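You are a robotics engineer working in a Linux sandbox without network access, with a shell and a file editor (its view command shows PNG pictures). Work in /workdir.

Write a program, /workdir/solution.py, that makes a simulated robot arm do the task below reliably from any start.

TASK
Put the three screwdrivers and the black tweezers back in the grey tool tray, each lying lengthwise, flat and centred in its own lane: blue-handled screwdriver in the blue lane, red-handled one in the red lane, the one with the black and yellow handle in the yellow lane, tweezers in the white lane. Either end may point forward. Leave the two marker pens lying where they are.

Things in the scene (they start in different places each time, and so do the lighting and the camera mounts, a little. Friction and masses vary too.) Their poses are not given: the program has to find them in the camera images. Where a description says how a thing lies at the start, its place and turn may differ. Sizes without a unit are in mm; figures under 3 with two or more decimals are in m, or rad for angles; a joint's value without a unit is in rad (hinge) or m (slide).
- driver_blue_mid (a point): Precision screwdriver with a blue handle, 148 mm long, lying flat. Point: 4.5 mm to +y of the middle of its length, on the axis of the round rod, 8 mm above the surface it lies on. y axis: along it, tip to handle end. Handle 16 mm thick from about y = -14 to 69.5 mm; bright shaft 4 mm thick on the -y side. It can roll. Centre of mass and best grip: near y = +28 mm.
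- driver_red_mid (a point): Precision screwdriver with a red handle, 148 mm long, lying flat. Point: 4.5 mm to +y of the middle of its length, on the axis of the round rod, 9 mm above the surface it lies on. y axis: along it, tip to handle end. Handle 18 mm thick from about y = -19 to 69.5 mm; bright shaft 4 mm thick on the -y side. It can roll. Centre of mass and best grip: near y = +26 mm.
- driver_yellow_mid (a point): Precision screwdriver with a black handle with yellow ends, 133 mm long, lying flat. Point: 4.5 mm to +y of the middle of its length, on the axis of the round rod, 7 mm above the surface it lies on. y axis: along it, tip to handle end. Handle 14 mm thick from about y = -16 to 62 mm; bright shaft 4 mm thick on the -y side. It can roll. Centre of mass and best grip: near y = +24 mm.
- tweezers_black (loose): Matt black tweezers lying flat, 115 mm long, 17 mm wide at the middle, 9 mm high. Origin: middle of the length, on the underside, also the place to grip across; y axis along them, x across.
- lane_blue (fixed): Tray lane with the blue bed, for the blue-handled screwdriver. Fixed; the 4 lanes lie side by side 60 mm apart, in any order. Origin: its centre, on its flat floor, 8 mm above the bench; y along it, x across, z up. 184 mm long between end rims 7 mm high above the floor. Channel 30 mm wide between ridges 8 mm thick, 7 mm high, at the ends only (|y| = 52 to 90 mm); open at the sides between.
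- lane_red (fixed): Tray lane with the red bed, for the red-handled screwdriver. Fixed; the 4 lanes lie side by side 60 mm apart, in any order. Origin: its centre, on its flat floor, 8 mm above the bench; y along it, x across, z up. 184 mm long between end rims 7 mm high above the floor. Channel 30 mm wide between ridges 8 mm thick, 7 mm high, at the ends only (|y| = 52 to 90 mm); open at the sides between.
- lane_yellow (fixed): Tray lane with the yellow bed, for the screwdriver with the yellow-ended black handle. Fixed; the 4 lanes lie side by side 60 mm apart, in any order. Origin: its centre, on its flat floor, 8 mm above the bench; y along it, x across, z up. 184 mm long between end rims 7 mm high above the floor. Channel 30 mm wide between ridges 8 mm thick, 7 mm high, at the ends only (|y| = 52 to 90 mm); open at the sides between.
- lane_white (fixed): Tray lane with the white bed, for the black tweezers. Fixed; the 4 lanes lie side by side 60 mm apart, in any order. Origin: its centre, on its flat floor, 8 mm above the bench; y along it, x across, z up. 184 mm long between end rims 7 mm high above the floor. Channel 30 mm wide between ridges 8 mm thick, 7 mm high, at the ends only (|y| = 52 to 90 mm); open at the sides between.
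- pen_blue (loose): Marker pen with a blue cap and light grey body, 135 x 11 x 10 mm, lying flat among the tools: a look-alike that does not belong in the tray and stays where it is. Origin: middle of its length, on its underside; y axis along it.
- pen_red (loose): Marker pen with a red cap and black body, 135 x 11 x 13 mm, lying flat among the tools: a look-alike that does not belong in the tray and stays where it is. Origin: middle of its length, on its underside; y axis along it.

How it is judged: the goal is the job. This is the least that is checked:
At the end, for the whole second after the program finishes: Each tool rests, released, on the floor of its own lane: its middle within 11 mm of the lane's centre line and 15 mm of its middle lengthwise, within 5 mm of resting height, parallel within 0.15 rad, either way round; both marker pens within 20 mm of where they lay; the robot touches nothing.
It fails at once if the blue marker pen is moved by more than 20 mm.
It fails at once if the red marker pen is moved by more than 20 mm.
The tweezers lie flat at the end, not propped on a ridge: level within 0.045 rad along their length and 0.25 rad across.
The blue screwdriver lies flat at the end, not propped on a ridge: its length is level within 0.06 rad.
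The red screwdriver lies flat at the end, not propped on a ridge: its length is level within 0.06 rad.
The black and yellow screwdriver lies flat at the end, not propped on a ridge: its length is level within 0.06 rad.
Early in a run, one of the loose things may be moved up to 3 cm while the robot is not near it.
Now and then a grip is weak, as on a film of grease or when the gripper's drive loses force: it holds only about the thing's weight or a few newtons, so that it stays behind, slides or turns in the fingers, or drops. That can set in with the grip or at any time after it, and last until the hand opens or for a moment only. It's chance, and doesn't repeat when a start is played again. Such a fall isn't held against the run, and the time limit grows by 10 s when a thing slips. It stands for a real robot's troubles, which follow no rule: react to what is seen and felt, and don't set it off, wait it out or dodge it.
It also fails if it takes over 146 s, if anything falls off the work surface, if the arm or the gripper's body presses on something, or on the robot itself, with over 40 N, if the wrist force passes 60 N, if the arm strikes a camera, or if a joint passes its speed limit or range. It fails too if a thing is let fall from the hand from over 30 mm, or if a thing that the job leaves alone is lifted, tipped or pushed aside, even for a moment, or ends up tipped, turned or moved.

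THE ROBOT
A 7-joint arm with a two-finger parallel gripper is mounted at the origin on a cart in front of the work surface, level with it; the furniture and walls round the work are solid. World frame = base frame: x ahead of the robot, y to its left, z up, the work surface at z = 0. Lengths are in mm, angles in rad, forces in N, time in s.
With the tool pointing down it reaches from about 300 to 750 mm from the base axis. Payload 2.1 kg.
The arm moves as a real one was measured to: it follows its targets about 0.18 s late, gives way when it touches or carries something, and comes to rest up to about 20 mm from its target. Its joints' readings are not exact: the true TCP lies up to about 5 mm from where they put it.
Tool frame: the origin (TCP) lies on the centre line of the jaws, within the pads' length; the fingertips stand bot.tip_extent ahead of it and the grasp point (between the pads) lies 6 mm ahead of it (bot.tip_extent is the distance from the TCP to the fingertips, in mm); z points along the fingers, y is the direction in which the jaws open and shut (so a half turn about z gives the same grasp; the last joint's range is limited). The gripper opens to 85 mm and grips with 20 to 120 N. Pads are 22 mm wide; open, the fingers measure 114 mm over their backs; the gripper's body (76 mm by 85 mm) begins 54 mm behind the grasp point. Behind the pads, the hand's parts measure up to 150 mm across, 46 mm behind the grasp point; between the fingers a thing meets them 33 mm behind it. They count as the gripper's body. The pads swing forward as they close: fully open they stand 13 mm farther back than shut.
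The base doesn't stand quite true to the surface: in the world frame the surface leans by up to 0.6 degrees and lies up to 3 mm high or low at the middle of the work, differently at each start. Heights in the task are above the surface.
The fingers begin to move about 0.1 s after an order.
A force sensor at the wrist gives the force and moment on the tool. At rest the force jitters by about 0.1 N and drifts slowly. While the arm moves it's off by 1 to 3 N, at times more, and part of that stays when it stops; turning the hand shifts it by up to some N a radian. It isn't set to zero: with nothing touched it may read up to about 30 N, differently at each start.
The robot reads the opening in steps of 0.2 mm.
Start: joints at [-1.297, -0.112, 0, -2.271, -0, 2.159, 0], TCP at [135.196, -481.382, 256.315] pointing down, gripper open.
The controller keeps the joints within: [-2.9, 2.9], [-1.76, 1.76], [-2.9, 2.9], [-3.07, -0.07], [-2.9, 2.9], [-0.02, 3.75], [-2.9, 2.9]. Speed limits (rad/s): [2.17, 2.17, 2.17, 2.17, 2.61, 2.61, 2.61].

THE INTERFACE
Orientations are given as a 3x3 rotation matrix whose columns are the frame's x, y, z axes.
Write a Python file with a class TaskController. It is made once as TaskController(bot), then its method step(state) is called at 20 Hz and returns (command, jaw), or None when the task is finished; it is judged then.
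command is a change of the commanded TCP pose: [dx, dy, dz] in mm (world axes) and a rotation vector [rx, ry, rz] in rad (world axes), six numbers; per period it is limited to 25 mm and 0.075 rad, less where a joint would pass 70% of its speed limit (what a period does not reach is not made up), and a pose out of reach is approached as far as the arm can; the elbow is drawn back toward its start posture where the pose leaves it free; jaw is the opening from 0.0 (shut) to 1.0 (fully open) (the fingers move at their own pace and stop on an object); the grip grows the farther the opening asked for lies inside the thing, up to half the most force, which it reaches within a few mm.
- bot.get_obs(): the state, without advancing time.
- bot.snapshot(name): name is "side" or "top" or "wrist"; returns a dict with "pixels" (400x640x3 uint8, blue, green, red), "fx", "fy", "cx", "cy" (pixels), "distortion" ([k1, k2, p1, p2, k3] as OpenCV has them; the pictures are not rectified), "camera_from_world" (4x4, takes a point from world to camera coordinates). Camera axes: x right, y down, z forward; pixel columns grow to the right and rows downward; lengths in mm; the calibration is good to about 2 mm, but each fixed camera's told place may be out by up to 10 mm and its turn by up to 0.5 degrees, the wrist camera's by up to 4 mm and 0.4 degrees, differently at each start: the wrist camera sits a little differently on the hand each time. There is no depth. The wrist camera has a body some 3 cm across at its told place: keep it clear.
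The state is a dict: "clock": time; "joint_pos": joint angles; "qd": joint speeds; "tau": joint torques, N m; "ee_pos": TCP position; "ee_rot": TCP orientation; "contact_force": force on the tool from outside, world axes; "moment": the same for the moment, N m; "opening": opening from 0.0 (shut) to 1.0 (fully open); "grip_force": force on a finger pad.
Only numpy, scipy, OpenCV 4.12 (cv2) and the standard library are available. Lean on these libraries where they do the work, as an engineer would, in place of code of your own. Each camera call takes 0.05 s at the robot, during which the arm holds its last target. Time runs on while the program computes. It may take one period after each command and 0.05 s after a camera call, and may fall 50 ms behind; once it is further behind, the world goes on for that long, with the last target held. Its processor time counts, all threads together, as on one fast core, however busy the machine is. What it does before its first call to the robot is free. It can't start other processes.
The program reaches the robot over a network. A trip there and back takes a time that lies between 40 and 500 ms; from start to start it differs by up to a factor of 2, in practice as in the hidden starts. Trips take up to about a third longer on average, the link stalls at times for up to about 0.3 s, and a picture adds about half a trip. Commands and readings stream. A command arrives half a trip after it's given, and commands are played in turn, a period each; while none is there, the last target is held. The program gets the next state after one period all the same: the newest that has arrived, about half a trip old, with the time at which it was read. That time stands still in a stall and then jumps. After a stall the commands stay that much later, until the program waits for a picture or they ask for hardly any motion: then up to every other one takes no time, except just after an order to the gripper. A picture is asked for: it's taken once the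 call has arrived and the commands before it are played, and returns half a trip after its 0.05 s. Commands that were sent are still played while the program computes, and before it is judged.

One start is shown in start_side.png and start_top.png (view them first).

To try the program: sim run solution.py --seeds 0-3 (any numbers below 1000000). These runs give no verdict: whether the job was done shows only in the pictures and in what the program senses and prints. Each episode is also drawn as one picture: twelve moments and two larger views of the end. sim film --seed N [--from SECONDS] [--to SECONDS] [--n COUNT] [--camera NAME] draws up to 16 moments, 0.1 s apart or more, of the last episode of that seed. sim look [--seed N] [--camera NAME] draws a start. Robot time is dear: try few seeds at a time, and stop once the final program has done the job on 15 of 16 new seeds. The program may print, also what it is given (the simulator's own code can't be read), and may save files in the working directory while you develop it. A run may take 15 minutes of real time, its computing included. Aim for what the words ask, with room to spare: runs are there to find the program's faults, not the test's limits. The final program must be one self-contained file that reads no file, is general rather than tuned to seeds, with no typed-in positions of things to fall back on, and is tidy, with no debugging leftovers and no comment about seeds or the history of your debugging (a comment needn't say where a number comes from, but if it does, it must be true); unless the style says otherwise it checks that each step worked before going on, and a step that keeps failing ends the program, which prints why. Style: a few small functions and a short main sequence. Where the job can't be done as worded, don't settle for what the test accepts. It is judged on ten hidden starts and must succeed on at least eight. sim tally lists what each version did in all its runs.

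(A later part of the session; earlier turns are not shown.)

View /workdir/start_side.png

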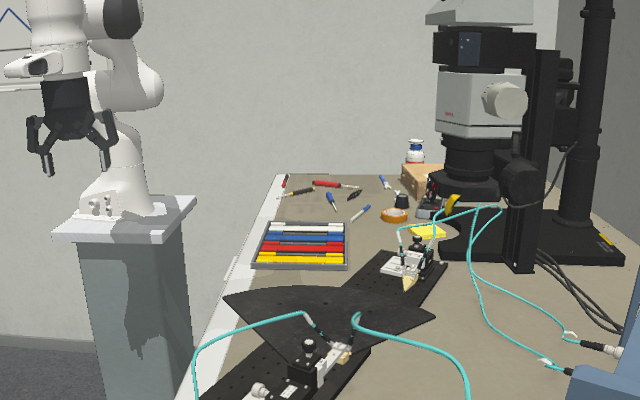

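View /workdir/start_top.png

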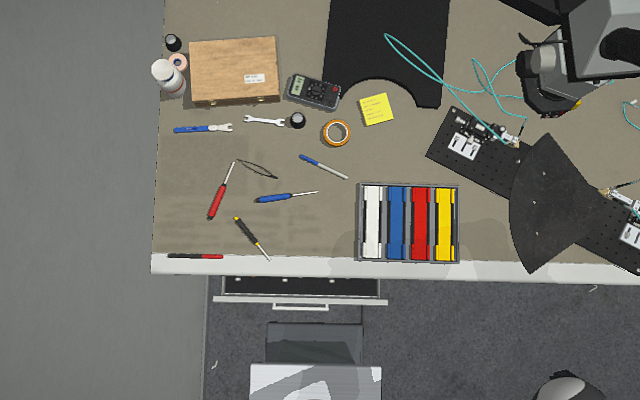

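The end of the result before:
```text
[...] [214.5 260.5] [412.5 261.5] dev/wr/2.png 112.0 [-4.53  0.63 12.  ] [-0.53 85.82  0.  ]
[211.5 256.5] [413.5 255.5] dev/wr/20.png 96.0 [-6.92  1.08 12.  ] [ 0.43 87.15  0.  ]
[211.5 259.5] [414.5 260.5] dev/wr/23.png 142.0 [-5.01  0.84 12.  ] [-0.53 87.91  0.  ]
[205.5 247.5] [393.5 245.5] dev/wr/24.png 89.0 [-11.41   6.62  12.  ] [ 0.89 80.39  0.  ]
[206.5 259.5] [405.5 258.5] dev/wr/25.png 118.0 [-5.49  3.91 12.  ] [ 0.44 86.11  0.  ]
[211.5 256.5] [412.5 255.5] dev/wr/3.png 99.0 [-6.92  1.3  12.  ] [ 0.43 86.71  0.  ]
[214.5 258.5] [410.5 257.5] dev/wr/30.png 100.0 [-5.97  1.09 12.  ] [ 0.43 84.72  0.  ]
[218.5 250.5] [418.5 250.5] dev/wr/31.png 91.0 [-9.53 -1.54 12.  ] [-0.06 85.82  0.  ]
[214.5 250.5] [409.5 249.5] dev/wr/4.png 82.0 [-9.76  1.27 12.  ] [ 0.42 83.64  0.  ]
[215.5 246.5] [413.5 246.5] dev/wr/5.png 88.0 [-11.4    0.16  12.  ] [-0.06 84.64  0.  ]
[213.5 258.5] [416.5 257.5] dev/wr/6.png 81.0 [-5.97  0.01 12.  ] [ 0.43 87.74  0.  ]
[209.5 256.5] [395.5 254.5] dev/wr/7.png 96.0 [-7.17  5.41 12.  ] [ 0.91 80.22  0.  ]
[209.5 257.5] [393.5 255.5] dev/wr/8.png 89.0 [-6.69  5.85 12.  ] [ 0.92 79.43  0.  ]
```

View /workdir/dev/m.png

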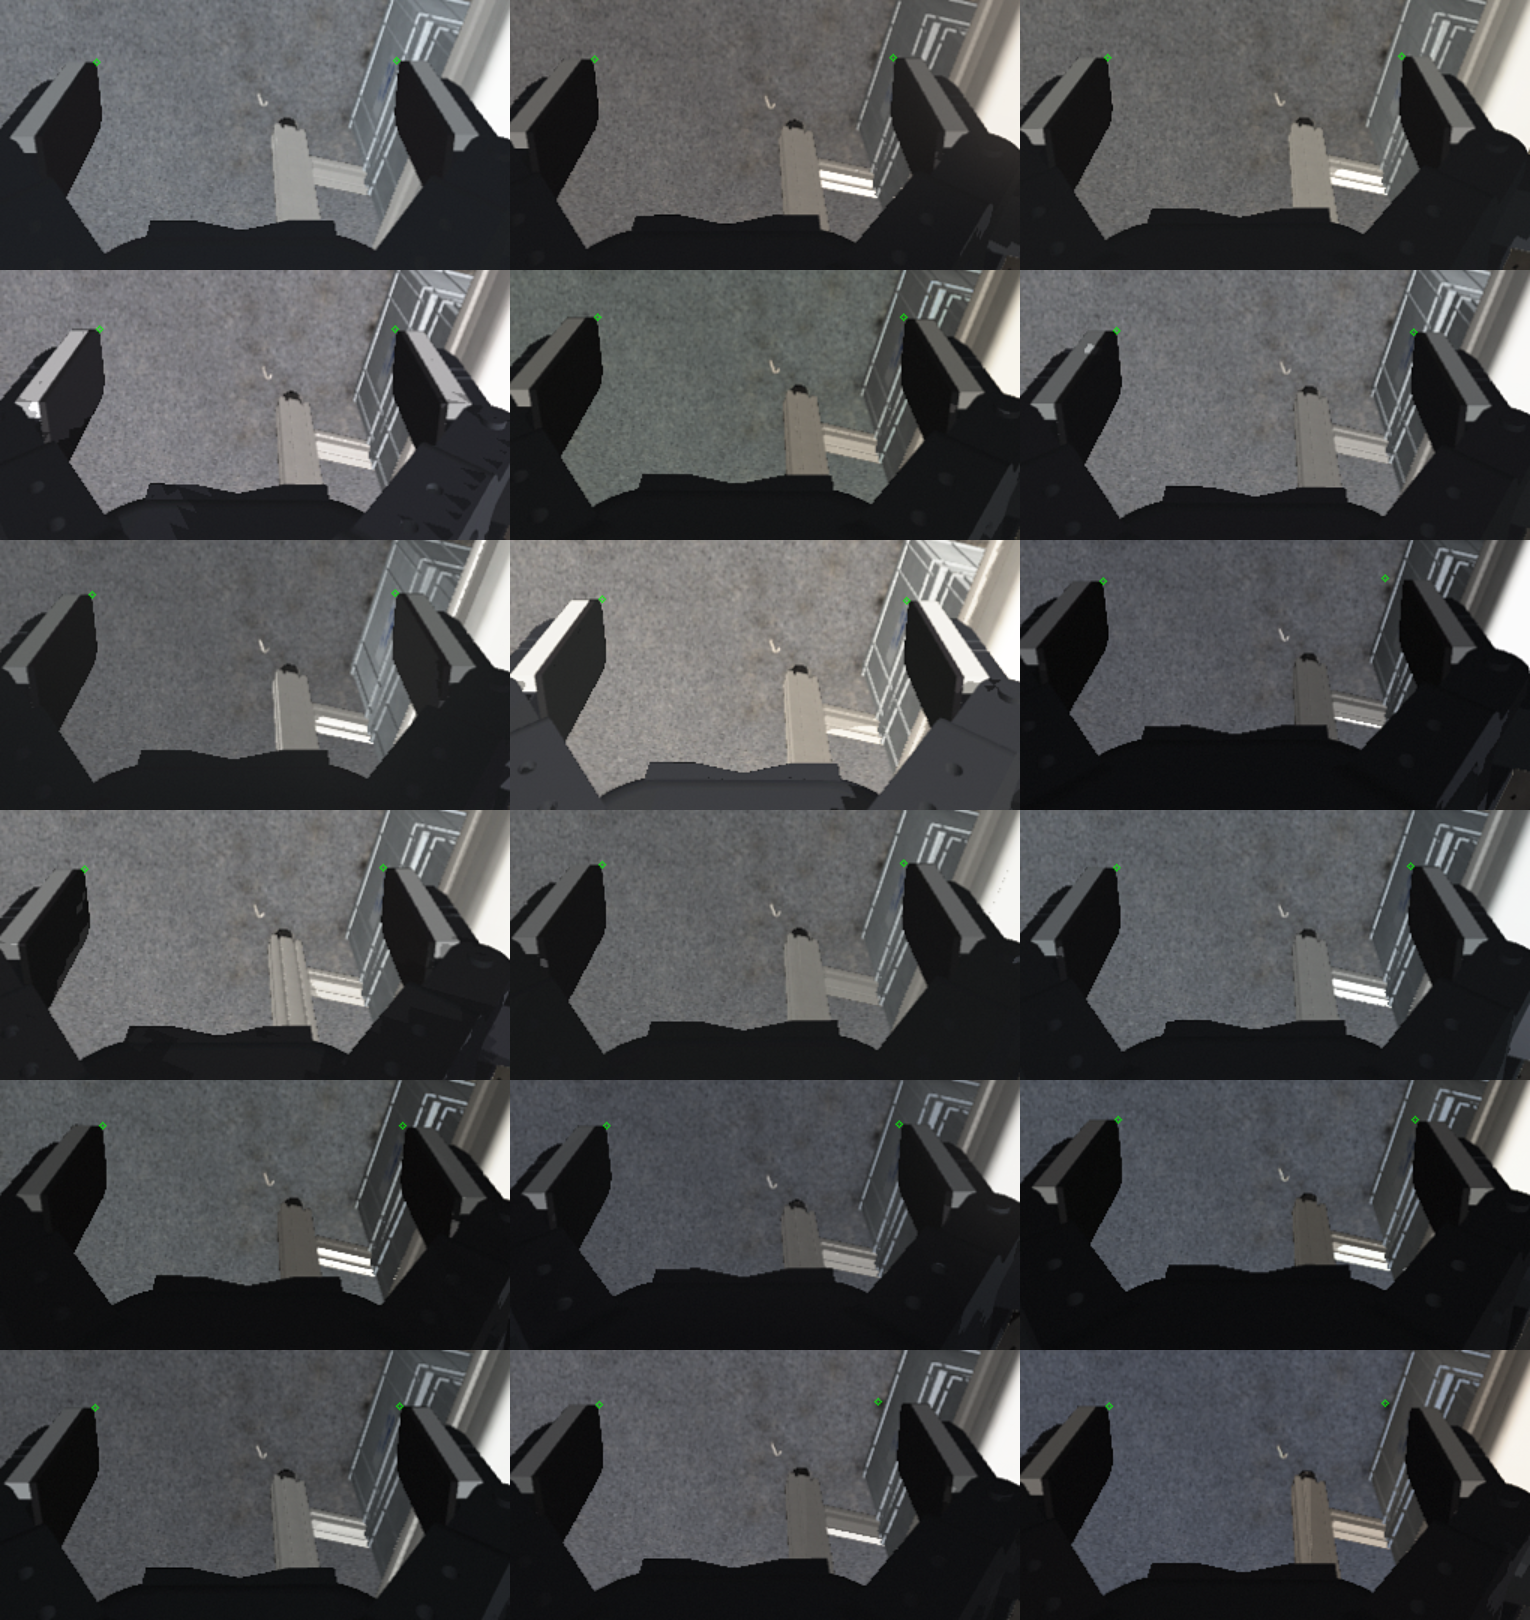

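```bash
cd /workdir; cat > solution.py <<'E'
"""Put three screwdrivers and the tweezers into their lanes of the tool tray.

The top camera says roughly where things are, the wrist camera measures them, and heights
are found by touch. Points on the bench are complex numbers x + iy, in mm. In a thing's own
frame the real axis runs along it (tip to handle end) and the imaginary axis across it.
"""
from collections import deque, namedtuple

import cv2
import numpy as np
from scipy.spatial.transform import Rotation

PERIOD = 0.05
FULL_OPENING = 85.0
REACH = (300.0, 760.0)
LANE_PITCH, LANE_FLOOR = 60.0, 8.0
BED_SIZE = (46.0, 181.0)
SURVEY_HEIGHT, LOOK_HEIGHT, CARRY_HEIGHT = 200.0, 115.0, 45.0  # of the fingertips
MIN_SCORE = 0.35
ATTEMPTS = 5

Pose = namedtuple("Pose", "at angle")
Part = namedtuple("Part", "look inside around")
Thing = namedtuple("Thing", "name parts length width height grip lane")


class Failure(Exception):
    """A step did not work."""


# ------------------------------------------------------------------ geometry and models

def to_world(pose, local):
    return pose.at + np.exp(1j * pose.angle) * local


def to_local(pose, point):
    return (point - pose.at) * np.exp(-1j * pose.angle)


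def either_way(angle, near=0.0):
    """The direction of the same line that is closest to `near`."""
    return near + (angle - near + np.pi / 2) % np.pi - np.pi / 2


def rows(start, stop, offsets, count):
    """Points in lengthwise rows, at the given offsets on both sides of the axis."""
    across = np.unique(np.r_[offsets, np.negative(offsets)])
    return (np.linspace(start, stop, count)[:, None] + 1j * across).ravel()


def bar(look, start, stop, width):
    """A rod-shaped part: points that have this look, and points round it that have not."""
    half, count = width / 2, int(np.clip((stop - start) / 8, 3, 10))
    return Part(look, rows(start + 1.5, stop - 1.5, [0, half - 1.5], count),
                np.r_[rows(start, stop, [half + 2.5], count), rows(start - 2, stop + 2, [0, half / 2], 2)])


def screwdriver(name, lane, body, ends, span, width, grip):
    """A handle of look `body` over `span`, with a collar and an end cap of look `ends`."""
    start, stop = span
    collar, cap = bar(ends, start - 7, start, 9), bar(ends, stop, stop + 9, 0.7 * width)
    parts = [bar(body, start, stop, width),
             Part(ends, np.r_[collar.inside, cap.inside], np.r_[collar.around, cap.around]),
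             bar("bright", -stop - 9, start - 7, 4)]
    return Thing(name, parts, 2 * (stop + 9), width, width, grip, lane)


def tweezers():
    along = np.linspace(-54, 56, 16)
    bow = np.interp(along, [-57, -40, -20, 0, 10, 20, 35, 42], [0.5, 4, 7, 8, 7.8, 6, 2.5, 1])
    blade, beside = along + 1j * bow, along + 1j * (bow + 6)
    around = np.r_[beside, beside.conj(), rows(-25, 18, [0], 10), rows(-61, 61, [0, 1], 2)]
    parts = [Part("line", np.r_[blade, blade.conj()], around)]
    return Thing("tweezers", parts, 115, 17, 9, 0, "white")


def pen(name, cap, body):
    return Thing(name, [bar(cap, 16, 67, 11), bar(body, -67, 16, 11)], 135, 11, 11, 42, None)


TOOLS = [screwdriver("blue screwdriver", "blue", "blue", "dark", (-7, 69.5), 16, 28),
         screwdriver("red screwdriver", "red", "red", "dark", (-11, 69.5), 18, 26),
         screwdriver("yellow screwdriver", "yellow", "dark", "yellow", (-15, 62), 14, 24),
         tweezers()]
PENS = [pen("blue pen", "blue", "bright"), pen("red pen", "red", "dark")]
LANE_EDGES = [Part("dark", rows(-48, 48, [16.5, 19, 21.5], 17), rows(-48, 48, [13.5, 24.5], 17))]


# ------------------------------------------------------------------------------ vision

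def intrinsics(shot):
    return np.array([[shot["fx"], 0, shot["cx"]], [0, shot["fy"], shot["cy"]], [0, 0, 1]])


def ramp(value, zero, one):
    return np.clip((value - zero) / (one - zero), 0, 1)


class Plan:
    """A picture redrawn from straight above, on the plane at height z, and sorted into looks."""

    def __init__(self, shot, centre, z, half=200 + 200j, scale=1.0, lanes=None):
        self.corner, self.scale = centre - half, scale
        plane = np.array([[scale, 0, self.corner.real], [0, scale, self.corner.imag], [0, 0, z], [0, 0, 1]])
        maps = cv2.initUndistortRectifyMap(
            intrinsics(shot), shot["distortion"], np.linalg.inv(shot["camera_from_world"][:3] @ plane),
            np.eye(3), (int(2 * half.real / scale), int(2 * half.imag / scale)), cv2.CV_32FC1)
        self.image = cv2.remap(shot["pixels"], *maps, cv2.INTER_LINEAR, borderMode=cv2.BORDER_REPLICATE)
        visible = cv2.remap(shot["visible"], *maps, cv2.INTER_NEAREST).astype(np.float32)
        self.looks = {look: strength * visible for look, strength in self.classify().items()}
        # What is hidden, or is explained by the empty tray, is only weak evidence for a thing.
        self.novel, self.support = {}, {}
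        for look, strength in self.looks.items():
            self.novel[look] = strength * (1 - self.tray_mask(look, lanes or {}))
            doubt = 0.8 if look in ("red", "blue") else 0.35
            self.support[look] = self.novel[look] + doubt * (strength - self.novel[look]) + 0.3 * (1 - visible)

    def classify(self):
        def background(image, operation, size):
            return cv2.morphologyEx(image, operation, np.ones((int(size / self.scale) | 1,) * 2, np.uint8))

        blue, green, red = cv2.split(self.image.astype(np.float32) + 5)
        high, low = cv2.max(cv2.max(blue, green), red), cv2.min(cv2.min(blue, green), red)
        grey = ramp((high - low) / (high + 30), 0.5, 0.3)
        return {"red": ramp((red - cv2.max(green, blue)) / high, 0.25, 0.5),
                "blue": ramp((blue - red) / high, 0.25, 0.5),
                "yellow": ramp((cv2.min(red, green) - blue) / high, 0.28, 0.5),
                "dark": grey * ramp(high / background(high, cv2.MORPH_CLOSE, 31), 0.75, 0.4),
                "line": grey * ramp(high / background(high, cv2.MORPH_CLOSE, 9), 0.9, 0.2 + 0.2 * self.scale),
                "bright": grey * ramp(low / background(low, cv2.MORPH_OPEN, 15), 1.1, 1.4)}

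    def tray_mask(self, look, lanes):
        """Where the empty tray itself has this look."""
        mask = np.zeros(self.image.shape[:2], np.float32)
        for colour, lane in lanes.items():
            bands = {colour: (94, 0, 26), "dark": (55, 13, 25), "line": (100, 13, 25), "bright": (100, 21, 40)}
            if look in bands:
                length, inner, outer = bands[look]
                band = length * np.array([-1, 1, 1, -1]) + 1j * np.array([inner, inner, outer, outer])
                for side in (band, band.conj()):
                    outline = (to_world(lane, side) - self.corner) / self.scale
                    cv2.fillConvexPoly(mask, np.c_[outline.real, outline.imag].round().astype(np.int32), 1)
        return mask

    def mean(self, image, poses, points):
        """The mean of `image` over local `points`, for each of an array of poses."""
        at, turn = (poses.at - self.corner) / self.scale, np.exp(1j * poses.angle) / self.scale
        local = np.float32([points.real, points.imag, np.ones(len(points))])
        u, v = np.float32([turn.real, -turn.imag, at.real]).T, np.float32([turn.imag, turn.real, at.imag]).T
        return np.concatenate([cv2.remap(image, u[i:i + 4000] @ local, v[i:i + 4000] @ local,
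                                         cv2.INTER_LINEAR).mean(axis=1) for i in range(0, len(at), 4000)])

    def score(self, parts, poses):
        """How well the parts show at each pose, from 0 to 1."""
        total, alive = np.ones(len(poses.at)), np.arange(len(poses.at))
        for part in parts:
            if len(alive):
                some = Pose(poses.at[alive], poses.angle[alive])
                contrast = (self.mean(self.support[part.look], some, part.inside)
                            - self.mean(self.novel[part.look], some, part.around))
                if part.look == "bright":  # invisible on white, so never decisive
                    contrast = 0.3 + 0.7 * contrast
                total[alive] *= np.where(contrast > 0.12, contrast, 0)
                alive = alive[contrast > 0.12]
        return total ** (1 / len(parts))

    def refine(self, parts, pose, steps=(1.5, 0.7, 0.3)):
        along, across, turn = np.mgrid[-4:5, -2:3, -3:4].reshape(3, -1)
        for step in steps:
            poses = Pose(to_world(pose, step * (along + 1j * across)), pose.angle + step * turn / 70)
            scores = self.score(parts, poses)
            best = scores >= 0.995 * scores.max()
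            pose = Pose(poses.at[best].mean(), poses.angle[best].mean())
        return scores.max(), pose

    def search(self, thing, near=0j, radius=REACH[1]):
        """The likeliest (score, pose) pairs of a thing within reach, best first."""
        seen = self.looks[thing.parts[0].look]
        if len(thing.parts) == 1:  # hollow where it is gripped
            seen = cv2.dilate(seen, np.ones((int(thing.width / self.scale),) * 2, np.uint8))
        stride = round(4 / self.scale)
        v, u = np.nonzero(seen[::stride, ::stride] > 0.5)
        grips = self.corner + self.scale * stride * (u + 1j * v)
        grips = grips[(abs(grips - near) < radius) & (abs(grips) > REACH[0]) & (abs(grips) < REACH[1])]
        grips, angles = (grid.ravel() for grid in np.meshgrid(grips, np.arange(60) * np.pi / 30))
        poses = Pose(grips - thing.grip * np.exp(1j * angles), angles)
        scores, found = self.score(thing.parts, poses), []
        while len(found) < 8 and scores.any():
            best = scores.argmax()
            found.append(self.refine(thing.parts, Pose(poses.at[best], angles[best])))
            scores[(abs(grips - grips[best]) < 15) & (np.cos(angles - angles[best]) > 0.95)] = 0
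        return sorted(found, key=lambda pair: -pair[0])


def overhead(shot, lanes=None):
    """The top camera's picture of everything within reach ahead of the robot."""
    return Plan(shot, np.mean(REACH), LANE_FLOOR, 300 + 1j * REACH[1], 2.0, lanes)


def find_bed(plan, colour):
    outlines, _ = cv2.findContours(np.uint8(plan.looks[colour] > 0.5), cv2.RETR_EXTERNAL, cv2.CHAIN_APPROX_SIMPLE)
    for centre, size, degrees in map(cv2.minAreaRect, outlines):
        if np.allclose(sorted(size), BED_SIZE, atol=14):
            angle = np.radians(degrees + 90 * (size[0] < size[1]))
            return Pose(plan.corner + plan.scale * complex(*centre), either_way(angle))
    raise Failure(f"the {colour} lane is not to be seen")


def find_lanes(plan):
    """The four lanes' poses: three by their colour, the white one in the slot that is left."""
    beds = {colour: find_bed(plan, colour) for colour in ("red", "blue", "yellow")}
    slots = {colour: round(to_local(beds["red"], bed.at).imag / LANE_PITCH) for colour, bed in beds.items()}
    taken = list(slots.values())
    step, origin = np.polyfit(taken, [bed.at for bed in beds.values()], 1)
    angle = np.mean([either_way(bed.angle, beds["red"].angle) for bed in beds.values()])
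    free = np.setdiff1d(np.arange(max(taken) - 3, min(taken) + 4), taken)
    if not len(free):
        raise Failure("the coloured lanes do not make up a tray")
    places = Pose(origin + free * step, np.full(len(free), angle))
    slots["white"] = free[plan.mean(plan.image.min(axis=2), places, rows(-70, 70, [0, 8], 15)).argmax()]
    middle = np.mean(list(slots.values()))
    tray = Pose(origin + middle * step, angle)
    return {colour: Pose(to_world(tray, 1j * LANE_PITCH * (slot - middle)), angle) for colour, slot in slots.items()}


def mount_error(shot, state, tip_extent):
    """The shift, in camera axes, that puts the open fingertips where the wrist camera sees them."""
    pad = np.ones((70, 50), np.float32)
    cv2.fillPoly(pad, [np.int32([[29, 10], [35, 10], [37, 46], [28, 69], [0, 69], [0, 56]])], 0)
    image = np.log(shot["pixels"].max(axis=2) + np.float32(10))
    shifts = []
    for side, shape, corner in ((1, pad, (35.5, 9.5)), (-1, pad[:, ::-1].copy(), (13.5, 9.5))):
        tip = state["ee_pos"] + state["ee_rot"] @ [-7.5, side * FULL_OPENING / 2, tip_extent - 13]
        tip = shot["camera_from_world"][:3] @ np.r_[tip, 1]
        told = (intrinsics(shot) @ tip)[:2] / tip[2] - corner
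        u, v = told.astype(int) - 22
        match = cv2.matchTemplate(image[v:v + 114, u:u + 94], shape, cv2.TM_CCOEFF_NORMED)
        shifts.append((np.add(cv2.minMaxLoc(match)[3], (u, v)) - told) * tip[2] / shot["fx"])
    if np.linalg.norm(shifts[0] - shifts[1]) > 6:
        print("The fingertips were not recognised: using the wrist camera's place as told.")
        return np.zeros(3)
    return np.r_[np.mean(shifts, axis=0), 0]


def beside_hand(shape, opening):
    """The pixels of a wrist picture that the hand does not cover."""
    v, u = np.ogrid[:shape[0], :shape[1]]
    outward = abs(u - 312) - 1.15 * opening / 2 * 2
    return np.uint8(v < np.interp(outward, [-7, -6, 24, 50, 110, 245], [352, 236, 236, 272, 285, 380]))
E
cat > dev/t1.py <<'E'
import sys,time,pickle,glob; sys.path.insert(0,'.')
from solution import *
cv2.setNumThreads(1)
np.set_printoptions(precision=2,suppress=True,linewidth=170)
d=pickle.load(open(glob.glob('dev/cal/*')[0],'rb'))
if len(sys.argv)>1:
  for f in sorted(glob.glob('dev/wr/*')):
    d['wrist']['pixels']=cv2.imread(f); print(f,mount_error(d['wrist'],d['st'],25))
s=d['top']; ref=s['pixels'].copy(); s['visible']=np.ones((400,640),'u1'); ims=[]
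sift=cv2.SIFT_create(); k0,d0=sift.detectAndCompute(ref,None); C0=s['camera_from_world'].copy()
for i in range(32):
    s['pixels']=cv2.imread(f'dev/tops/{i}.png')
    # stand-in calibration: register the fixed clutter to a calibrated picture
    k1,d1=sift.detectAndCompute(s['pixels'],None); m=cv2.BFMatcher(crossCheck=True).match(d0,d1)
    A,_=cv2.estimateAffinePartial2D(np.float32([k0[x.queryIdx].pt for x in m]),np.float32([k1[x.trainIdx].pt for x in m]))
    K=intrinsics(s); C=C0.copy(); C[:3]=np.linalg.inv(K)@np.vstack([A,[0,0,1]])@K@C0[:3]; s['camera_from_world']=C
    t=time.process_time(); lanes=find_lanes(overhead(s)); p=overhead(s,lanes); im=p.image.copy(); out=''
    px=lambda z:(int(((z-p.corner)/2).real),int(((z-p.corner)/2).imag))
    for T,c in zip(TOOLS+PENS,'BRYTbr'):
        f=p.search(T)
        if not f: out+=f' {c} none     '; continue
        o=[x[0] for x in f if abs(x[1].at-f[0][1].at)>70]+[0]
        out+=f' {c} {f[0][0]:.2f}/{o[0]:.2f}'; cv2.putText(im,c,px(f[0][1].at),0,.5,(0,255,0),1); cv2.circle(im,px(to_world(f[0][1],T.length/2)),2,(255,0,255),-1)
    cv2.putText(im,'W',px(lanes['white'].at),0,.4,(0,160,0),1)
    print(i,out,round(time.process_time()-t,2)); ims.append(im[190:610,40:270])
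cv2.imwrite('dev/m.png',np.vstack([np.hstack(ims[i:i+8]) for i in range(0,32,8)]))
E
OPENBLAS_NUM_THREADS=1 python3 dev/t1.py w
```

View /workdir/dev/m.png

```text
dev/wr/0.png [-0.18  1.78  0.  ]
dev/wr/1.png [-4.06  1.13  0.  ]
dev/wr/10.png [-3.84  0.92  0.  ]
dev/wr/11.png [-0.18  2.21  0.  ]
dev/wr/17.png [-2.12 -2.52  0.  ]
dev/wr/2.png [-0.83  1.99  0.  ]
dev/wr/20.png [-1.05 -0.37  0.  ]
dev/wr/23.png [-1.05  1.99  0.  ]
dev/wr/24.png [-4.7  -4.67  0.  ]
dev/wr/25.png [-4.06  1.13  0.  ]
dev/wr/3.png [-1.05 -0.16  0.  ]
dev/wr/30.png [-1.26  0.7   0.  ]
dev/wr/31.png [ 1.75 -2.74  0.  ]
dev/wr/4.png [-1.26 -2.95  0.  ]
dev/wr/5.png [-0.18 -4.46  0.  ]
dev/wr/6.png [0.03 0.7  0.  ]
dev/wr/7.png [-2.55 -0.59  0.  ]
dev/wr/8.png [-2.98  0.49  0.  ]
Traceback (most recent call last):
  File "/workdir/dev/t1.py", line 17, in <module>
    t=time.process_time(); lanes=find_lanes(overhead(s)); p=overhead(s,lanes); im=p.image.copy(); out=''
                                 ~~~~~~~~~~^^^^^^^^^^^^^
  File "/workdir/solution.py", line 212, in find_lanes
    beds = {colour: find_bed(plan, colour) for colour in ("red", "blue", "yellow")}
                    ~~~~~~~~^^^^^^^^^^^^^^
  File "/workdir/solution.py", line 207, in find_bed
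    raise Failure(f"the {colour} lane is not to be seen")
solution.Failure: the red lane is not to be seen
```

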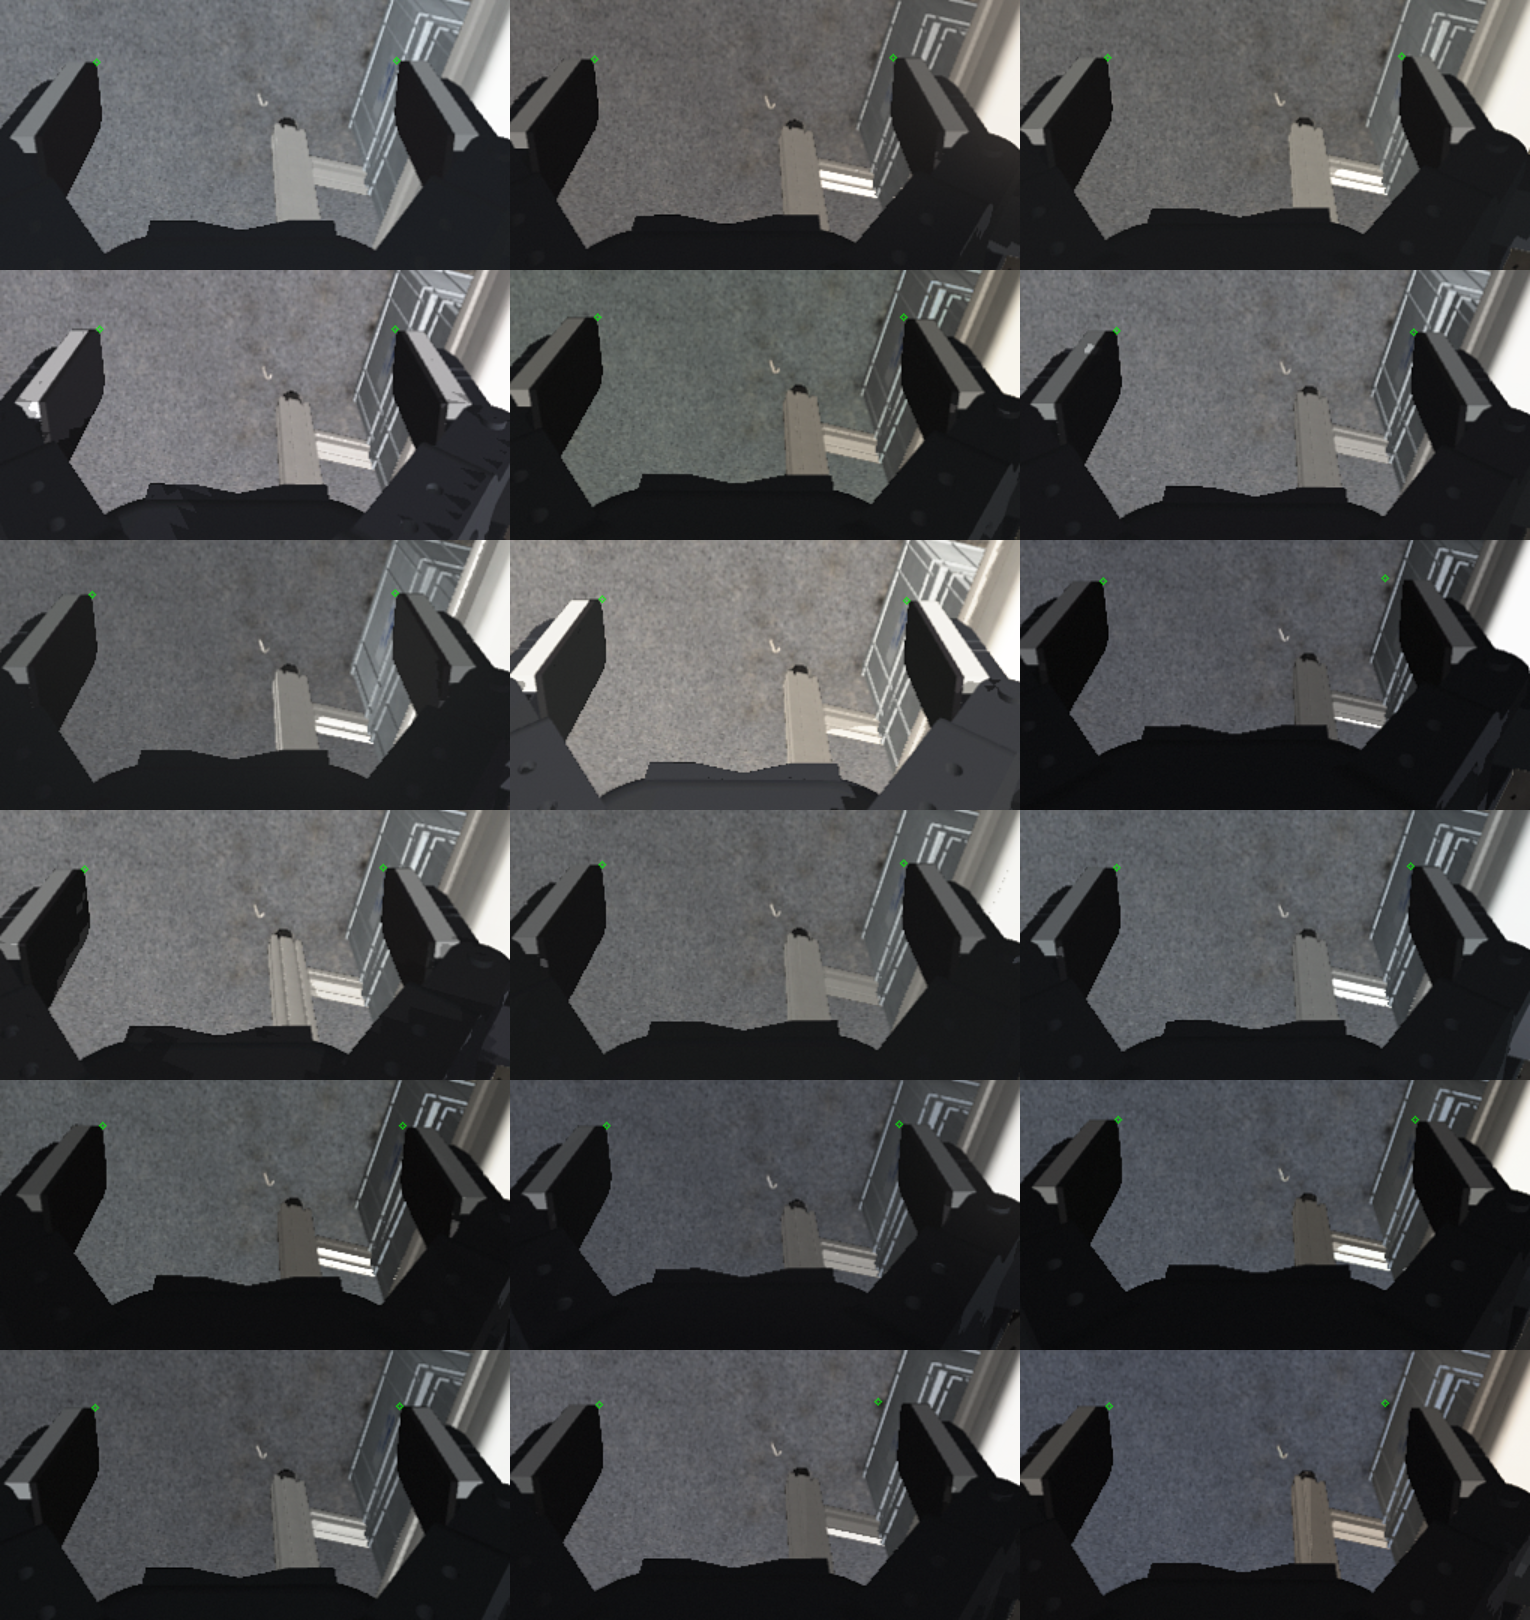

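```bash
cd /workdir; sed -i 's/np.allclose(sorted(size), BED_SIZE/np.allclose(plan.scale * np.sort(size), BED_SIZE/' solution.py; rm dev/m.png; OPENBLAS_NUM_THREADS=1 python3 dev/t1.py
```

View /workdir/dev/m.png

```text
0  B 0.82/0.46 R 0.81/0.46 Y 0.76/0.25 T 0.87/0.51 b 0.71/0.59 r 0.85/0.40 0.73
1  B 0.81/0.44 R 0.78/0.46 Y 0.79/0.26 T 0.70/0.48 b 0.72/0.59 r 0.81/0.38 0.69
2  B 0.75/0.45 R 0.76/0.47 Y 0.79/0.29 T 0.72/0.45 b 0.71/0.67 r 0.87/0.43 0.77
3  B 0.79/0.45 R 0.76/0.47 Y 0.67/0.30 T 0.50/0.00 b 0.73/0.62 r 0.83/0.43 0.71
4  B 0.83/0.47 R 0.82/0.45 Y 0.77/0.27 T 0.91/0.49 b 0.75/0.58 r 0.88/0.42 0.73
5  B 0.76/0.45 R 0.79/0.45 Y 0.79/0.29 T 0.71/0.53 b 0.73/0.61 r 0.87/0.42 0.86
6  B 0.70/0.45 R 0.81/0.41 Y 0.70/0.27 T 0.76/0.51 b 0.68/0.56 r 0.76/0.36 0.68
7  B 0.82/0.46 R 0.83/0.47 Y 0.81/0.26 T 0.87/0.47 b 0.57/0.00 r 0.87/0.43 0.75
8  B 0.82/0.45 R 0.82/0.45 Y 0.60/0.27 T 0.68/0.48 b 0.72/0.68 r 0.87/0.40 0.77
9  B 0.75/0.45 R 0.78/0.44 Y 0.77/0.29 T 0.81/0.50 b 0.70/0.59 r 0.88/0.40 0.75
10  B 0.74/0.45 R 0.75/0.44 Y 0.69/0.27 T 0.60/0.47 b 0.67/0.62 r 0.75/0.39 0.64
11  B 0.80/0.45 R 0.82/0.47 Y 0.72/0.28 T 0.58/0.49 b 0.71/0.65 r 0.81/0.43 0.66
12  B 0.77/0.46 R 0.72/0.44 Y 0.67/0.27 T 0.86/0.49 b 0.70/0.66 r 0.86/0.38 0.72
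13  B 0.75/0.46 R 0.77/0.46 Y 0.73/0.25 T 0.71/0.45 b 0.71/0.58 r 0.78/0.42 0.66
14  B 0.80/0.48 R 0.83/0.44 Y 0.81/0.27 T 0.83/0.46 b 0.66/0.59 r 0.85/0.42 0.72
15  B 0.67/0.47 R 0.75/0.45 Y 0.62/0.28 T 0.77/0.46 b 0.68/0.61 r 0.76/0.40 0.68
16  B 0.80/0.45 R 0.80/0.46 Y 0.79/0.25 T 0.73/0.46 b 0.70/0.62 r 0.83/0.42 0.72
17  B 0.68/0.42 R 0.73/0.42 Y 0.53/0.21 T 0.61/0.47 b 0.68/0.65 r 0.76/0.38 0.64
18  B 0.78/0.45 R 0.84/0.43 Y 0.76/0.26 T 0.88/0.49 b 0.59/0.58 r 0.86/0.39 0.68
19  B 0.75/0.44 R 0.72/0.45 Y 0.68/0.28 T 0.81/0.48 b 0.68/0.56 r 0.74/0.41 0.71
20  B 0.76/0.44 R 0.80/0.40 Y 0.75/0.28 T 0.74/0.50 b 0.64/0.58 r 0.79/0.47 0.67
21  B 0.69/0.43 R 0.73/0.46 Y 0.67/0.27 T 0.81/0.48 b 0.66/0.65 r 0.70/0.43 0.7
22  B 0.81/0.46 R 0.82/0.44 Y 0.80/0.27 T 0.48/0.47 b 0.67/0.60 r 0.82/0.40 0.72
23  B 0.75/0.48 R 0.82/0.44 Y 0.72/0.26 T 0.48/0.44 b 0.70/0.63 r 0.83/0.52 0.72
24  B 0.82/0.44 R 0.83/0.44 Y 0.83/0.29 T 0.86/0.46 b 0.74/0.64 r 0.82/0.41 0.79
25  B 0.70/0.45 R 0.78/0.44 Y 0.55/0.30 T 0.55/0.44 b 0.69/0.69 r 0.74/0.44 0.63
26  B 0.77/0.46 R 0.77/0.48 Y 0.77/0.24 T 0.65/0.47 b 0.71/0.65 r 0.84/0.43 0.73
27  B 0.81/0.46 R 0.81/0.44 Y 0.76/0.25 T 0.83/0.49 b 0.72/0.59 r 0.89/0.41 0.76
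28  B 0.81/0.47 R 0.83/0.45 Y 0.79/0.28 T 0.77/0.48 b 0.74/0.61 r 0.89/0.43 0.74
29  B 0.80/0.45 R 0.64/0.45 Y 0.79/0.25 T 0.66/0.48 b 0.67/0.65 r 0.87/0.43 0.74
30  B 0.76/0.45 R 0.80/0.46 Y 0.72/0.27 T 0.62/0.46 b 0.70/0.66 r 0.86/0.44 0.78
31  B 0.80/0.47 R 0.78/0.45 Y 0.82/0.27 T 0.83/0.51 b 0.71/0.62 r 0.87/0.42 0.82
```

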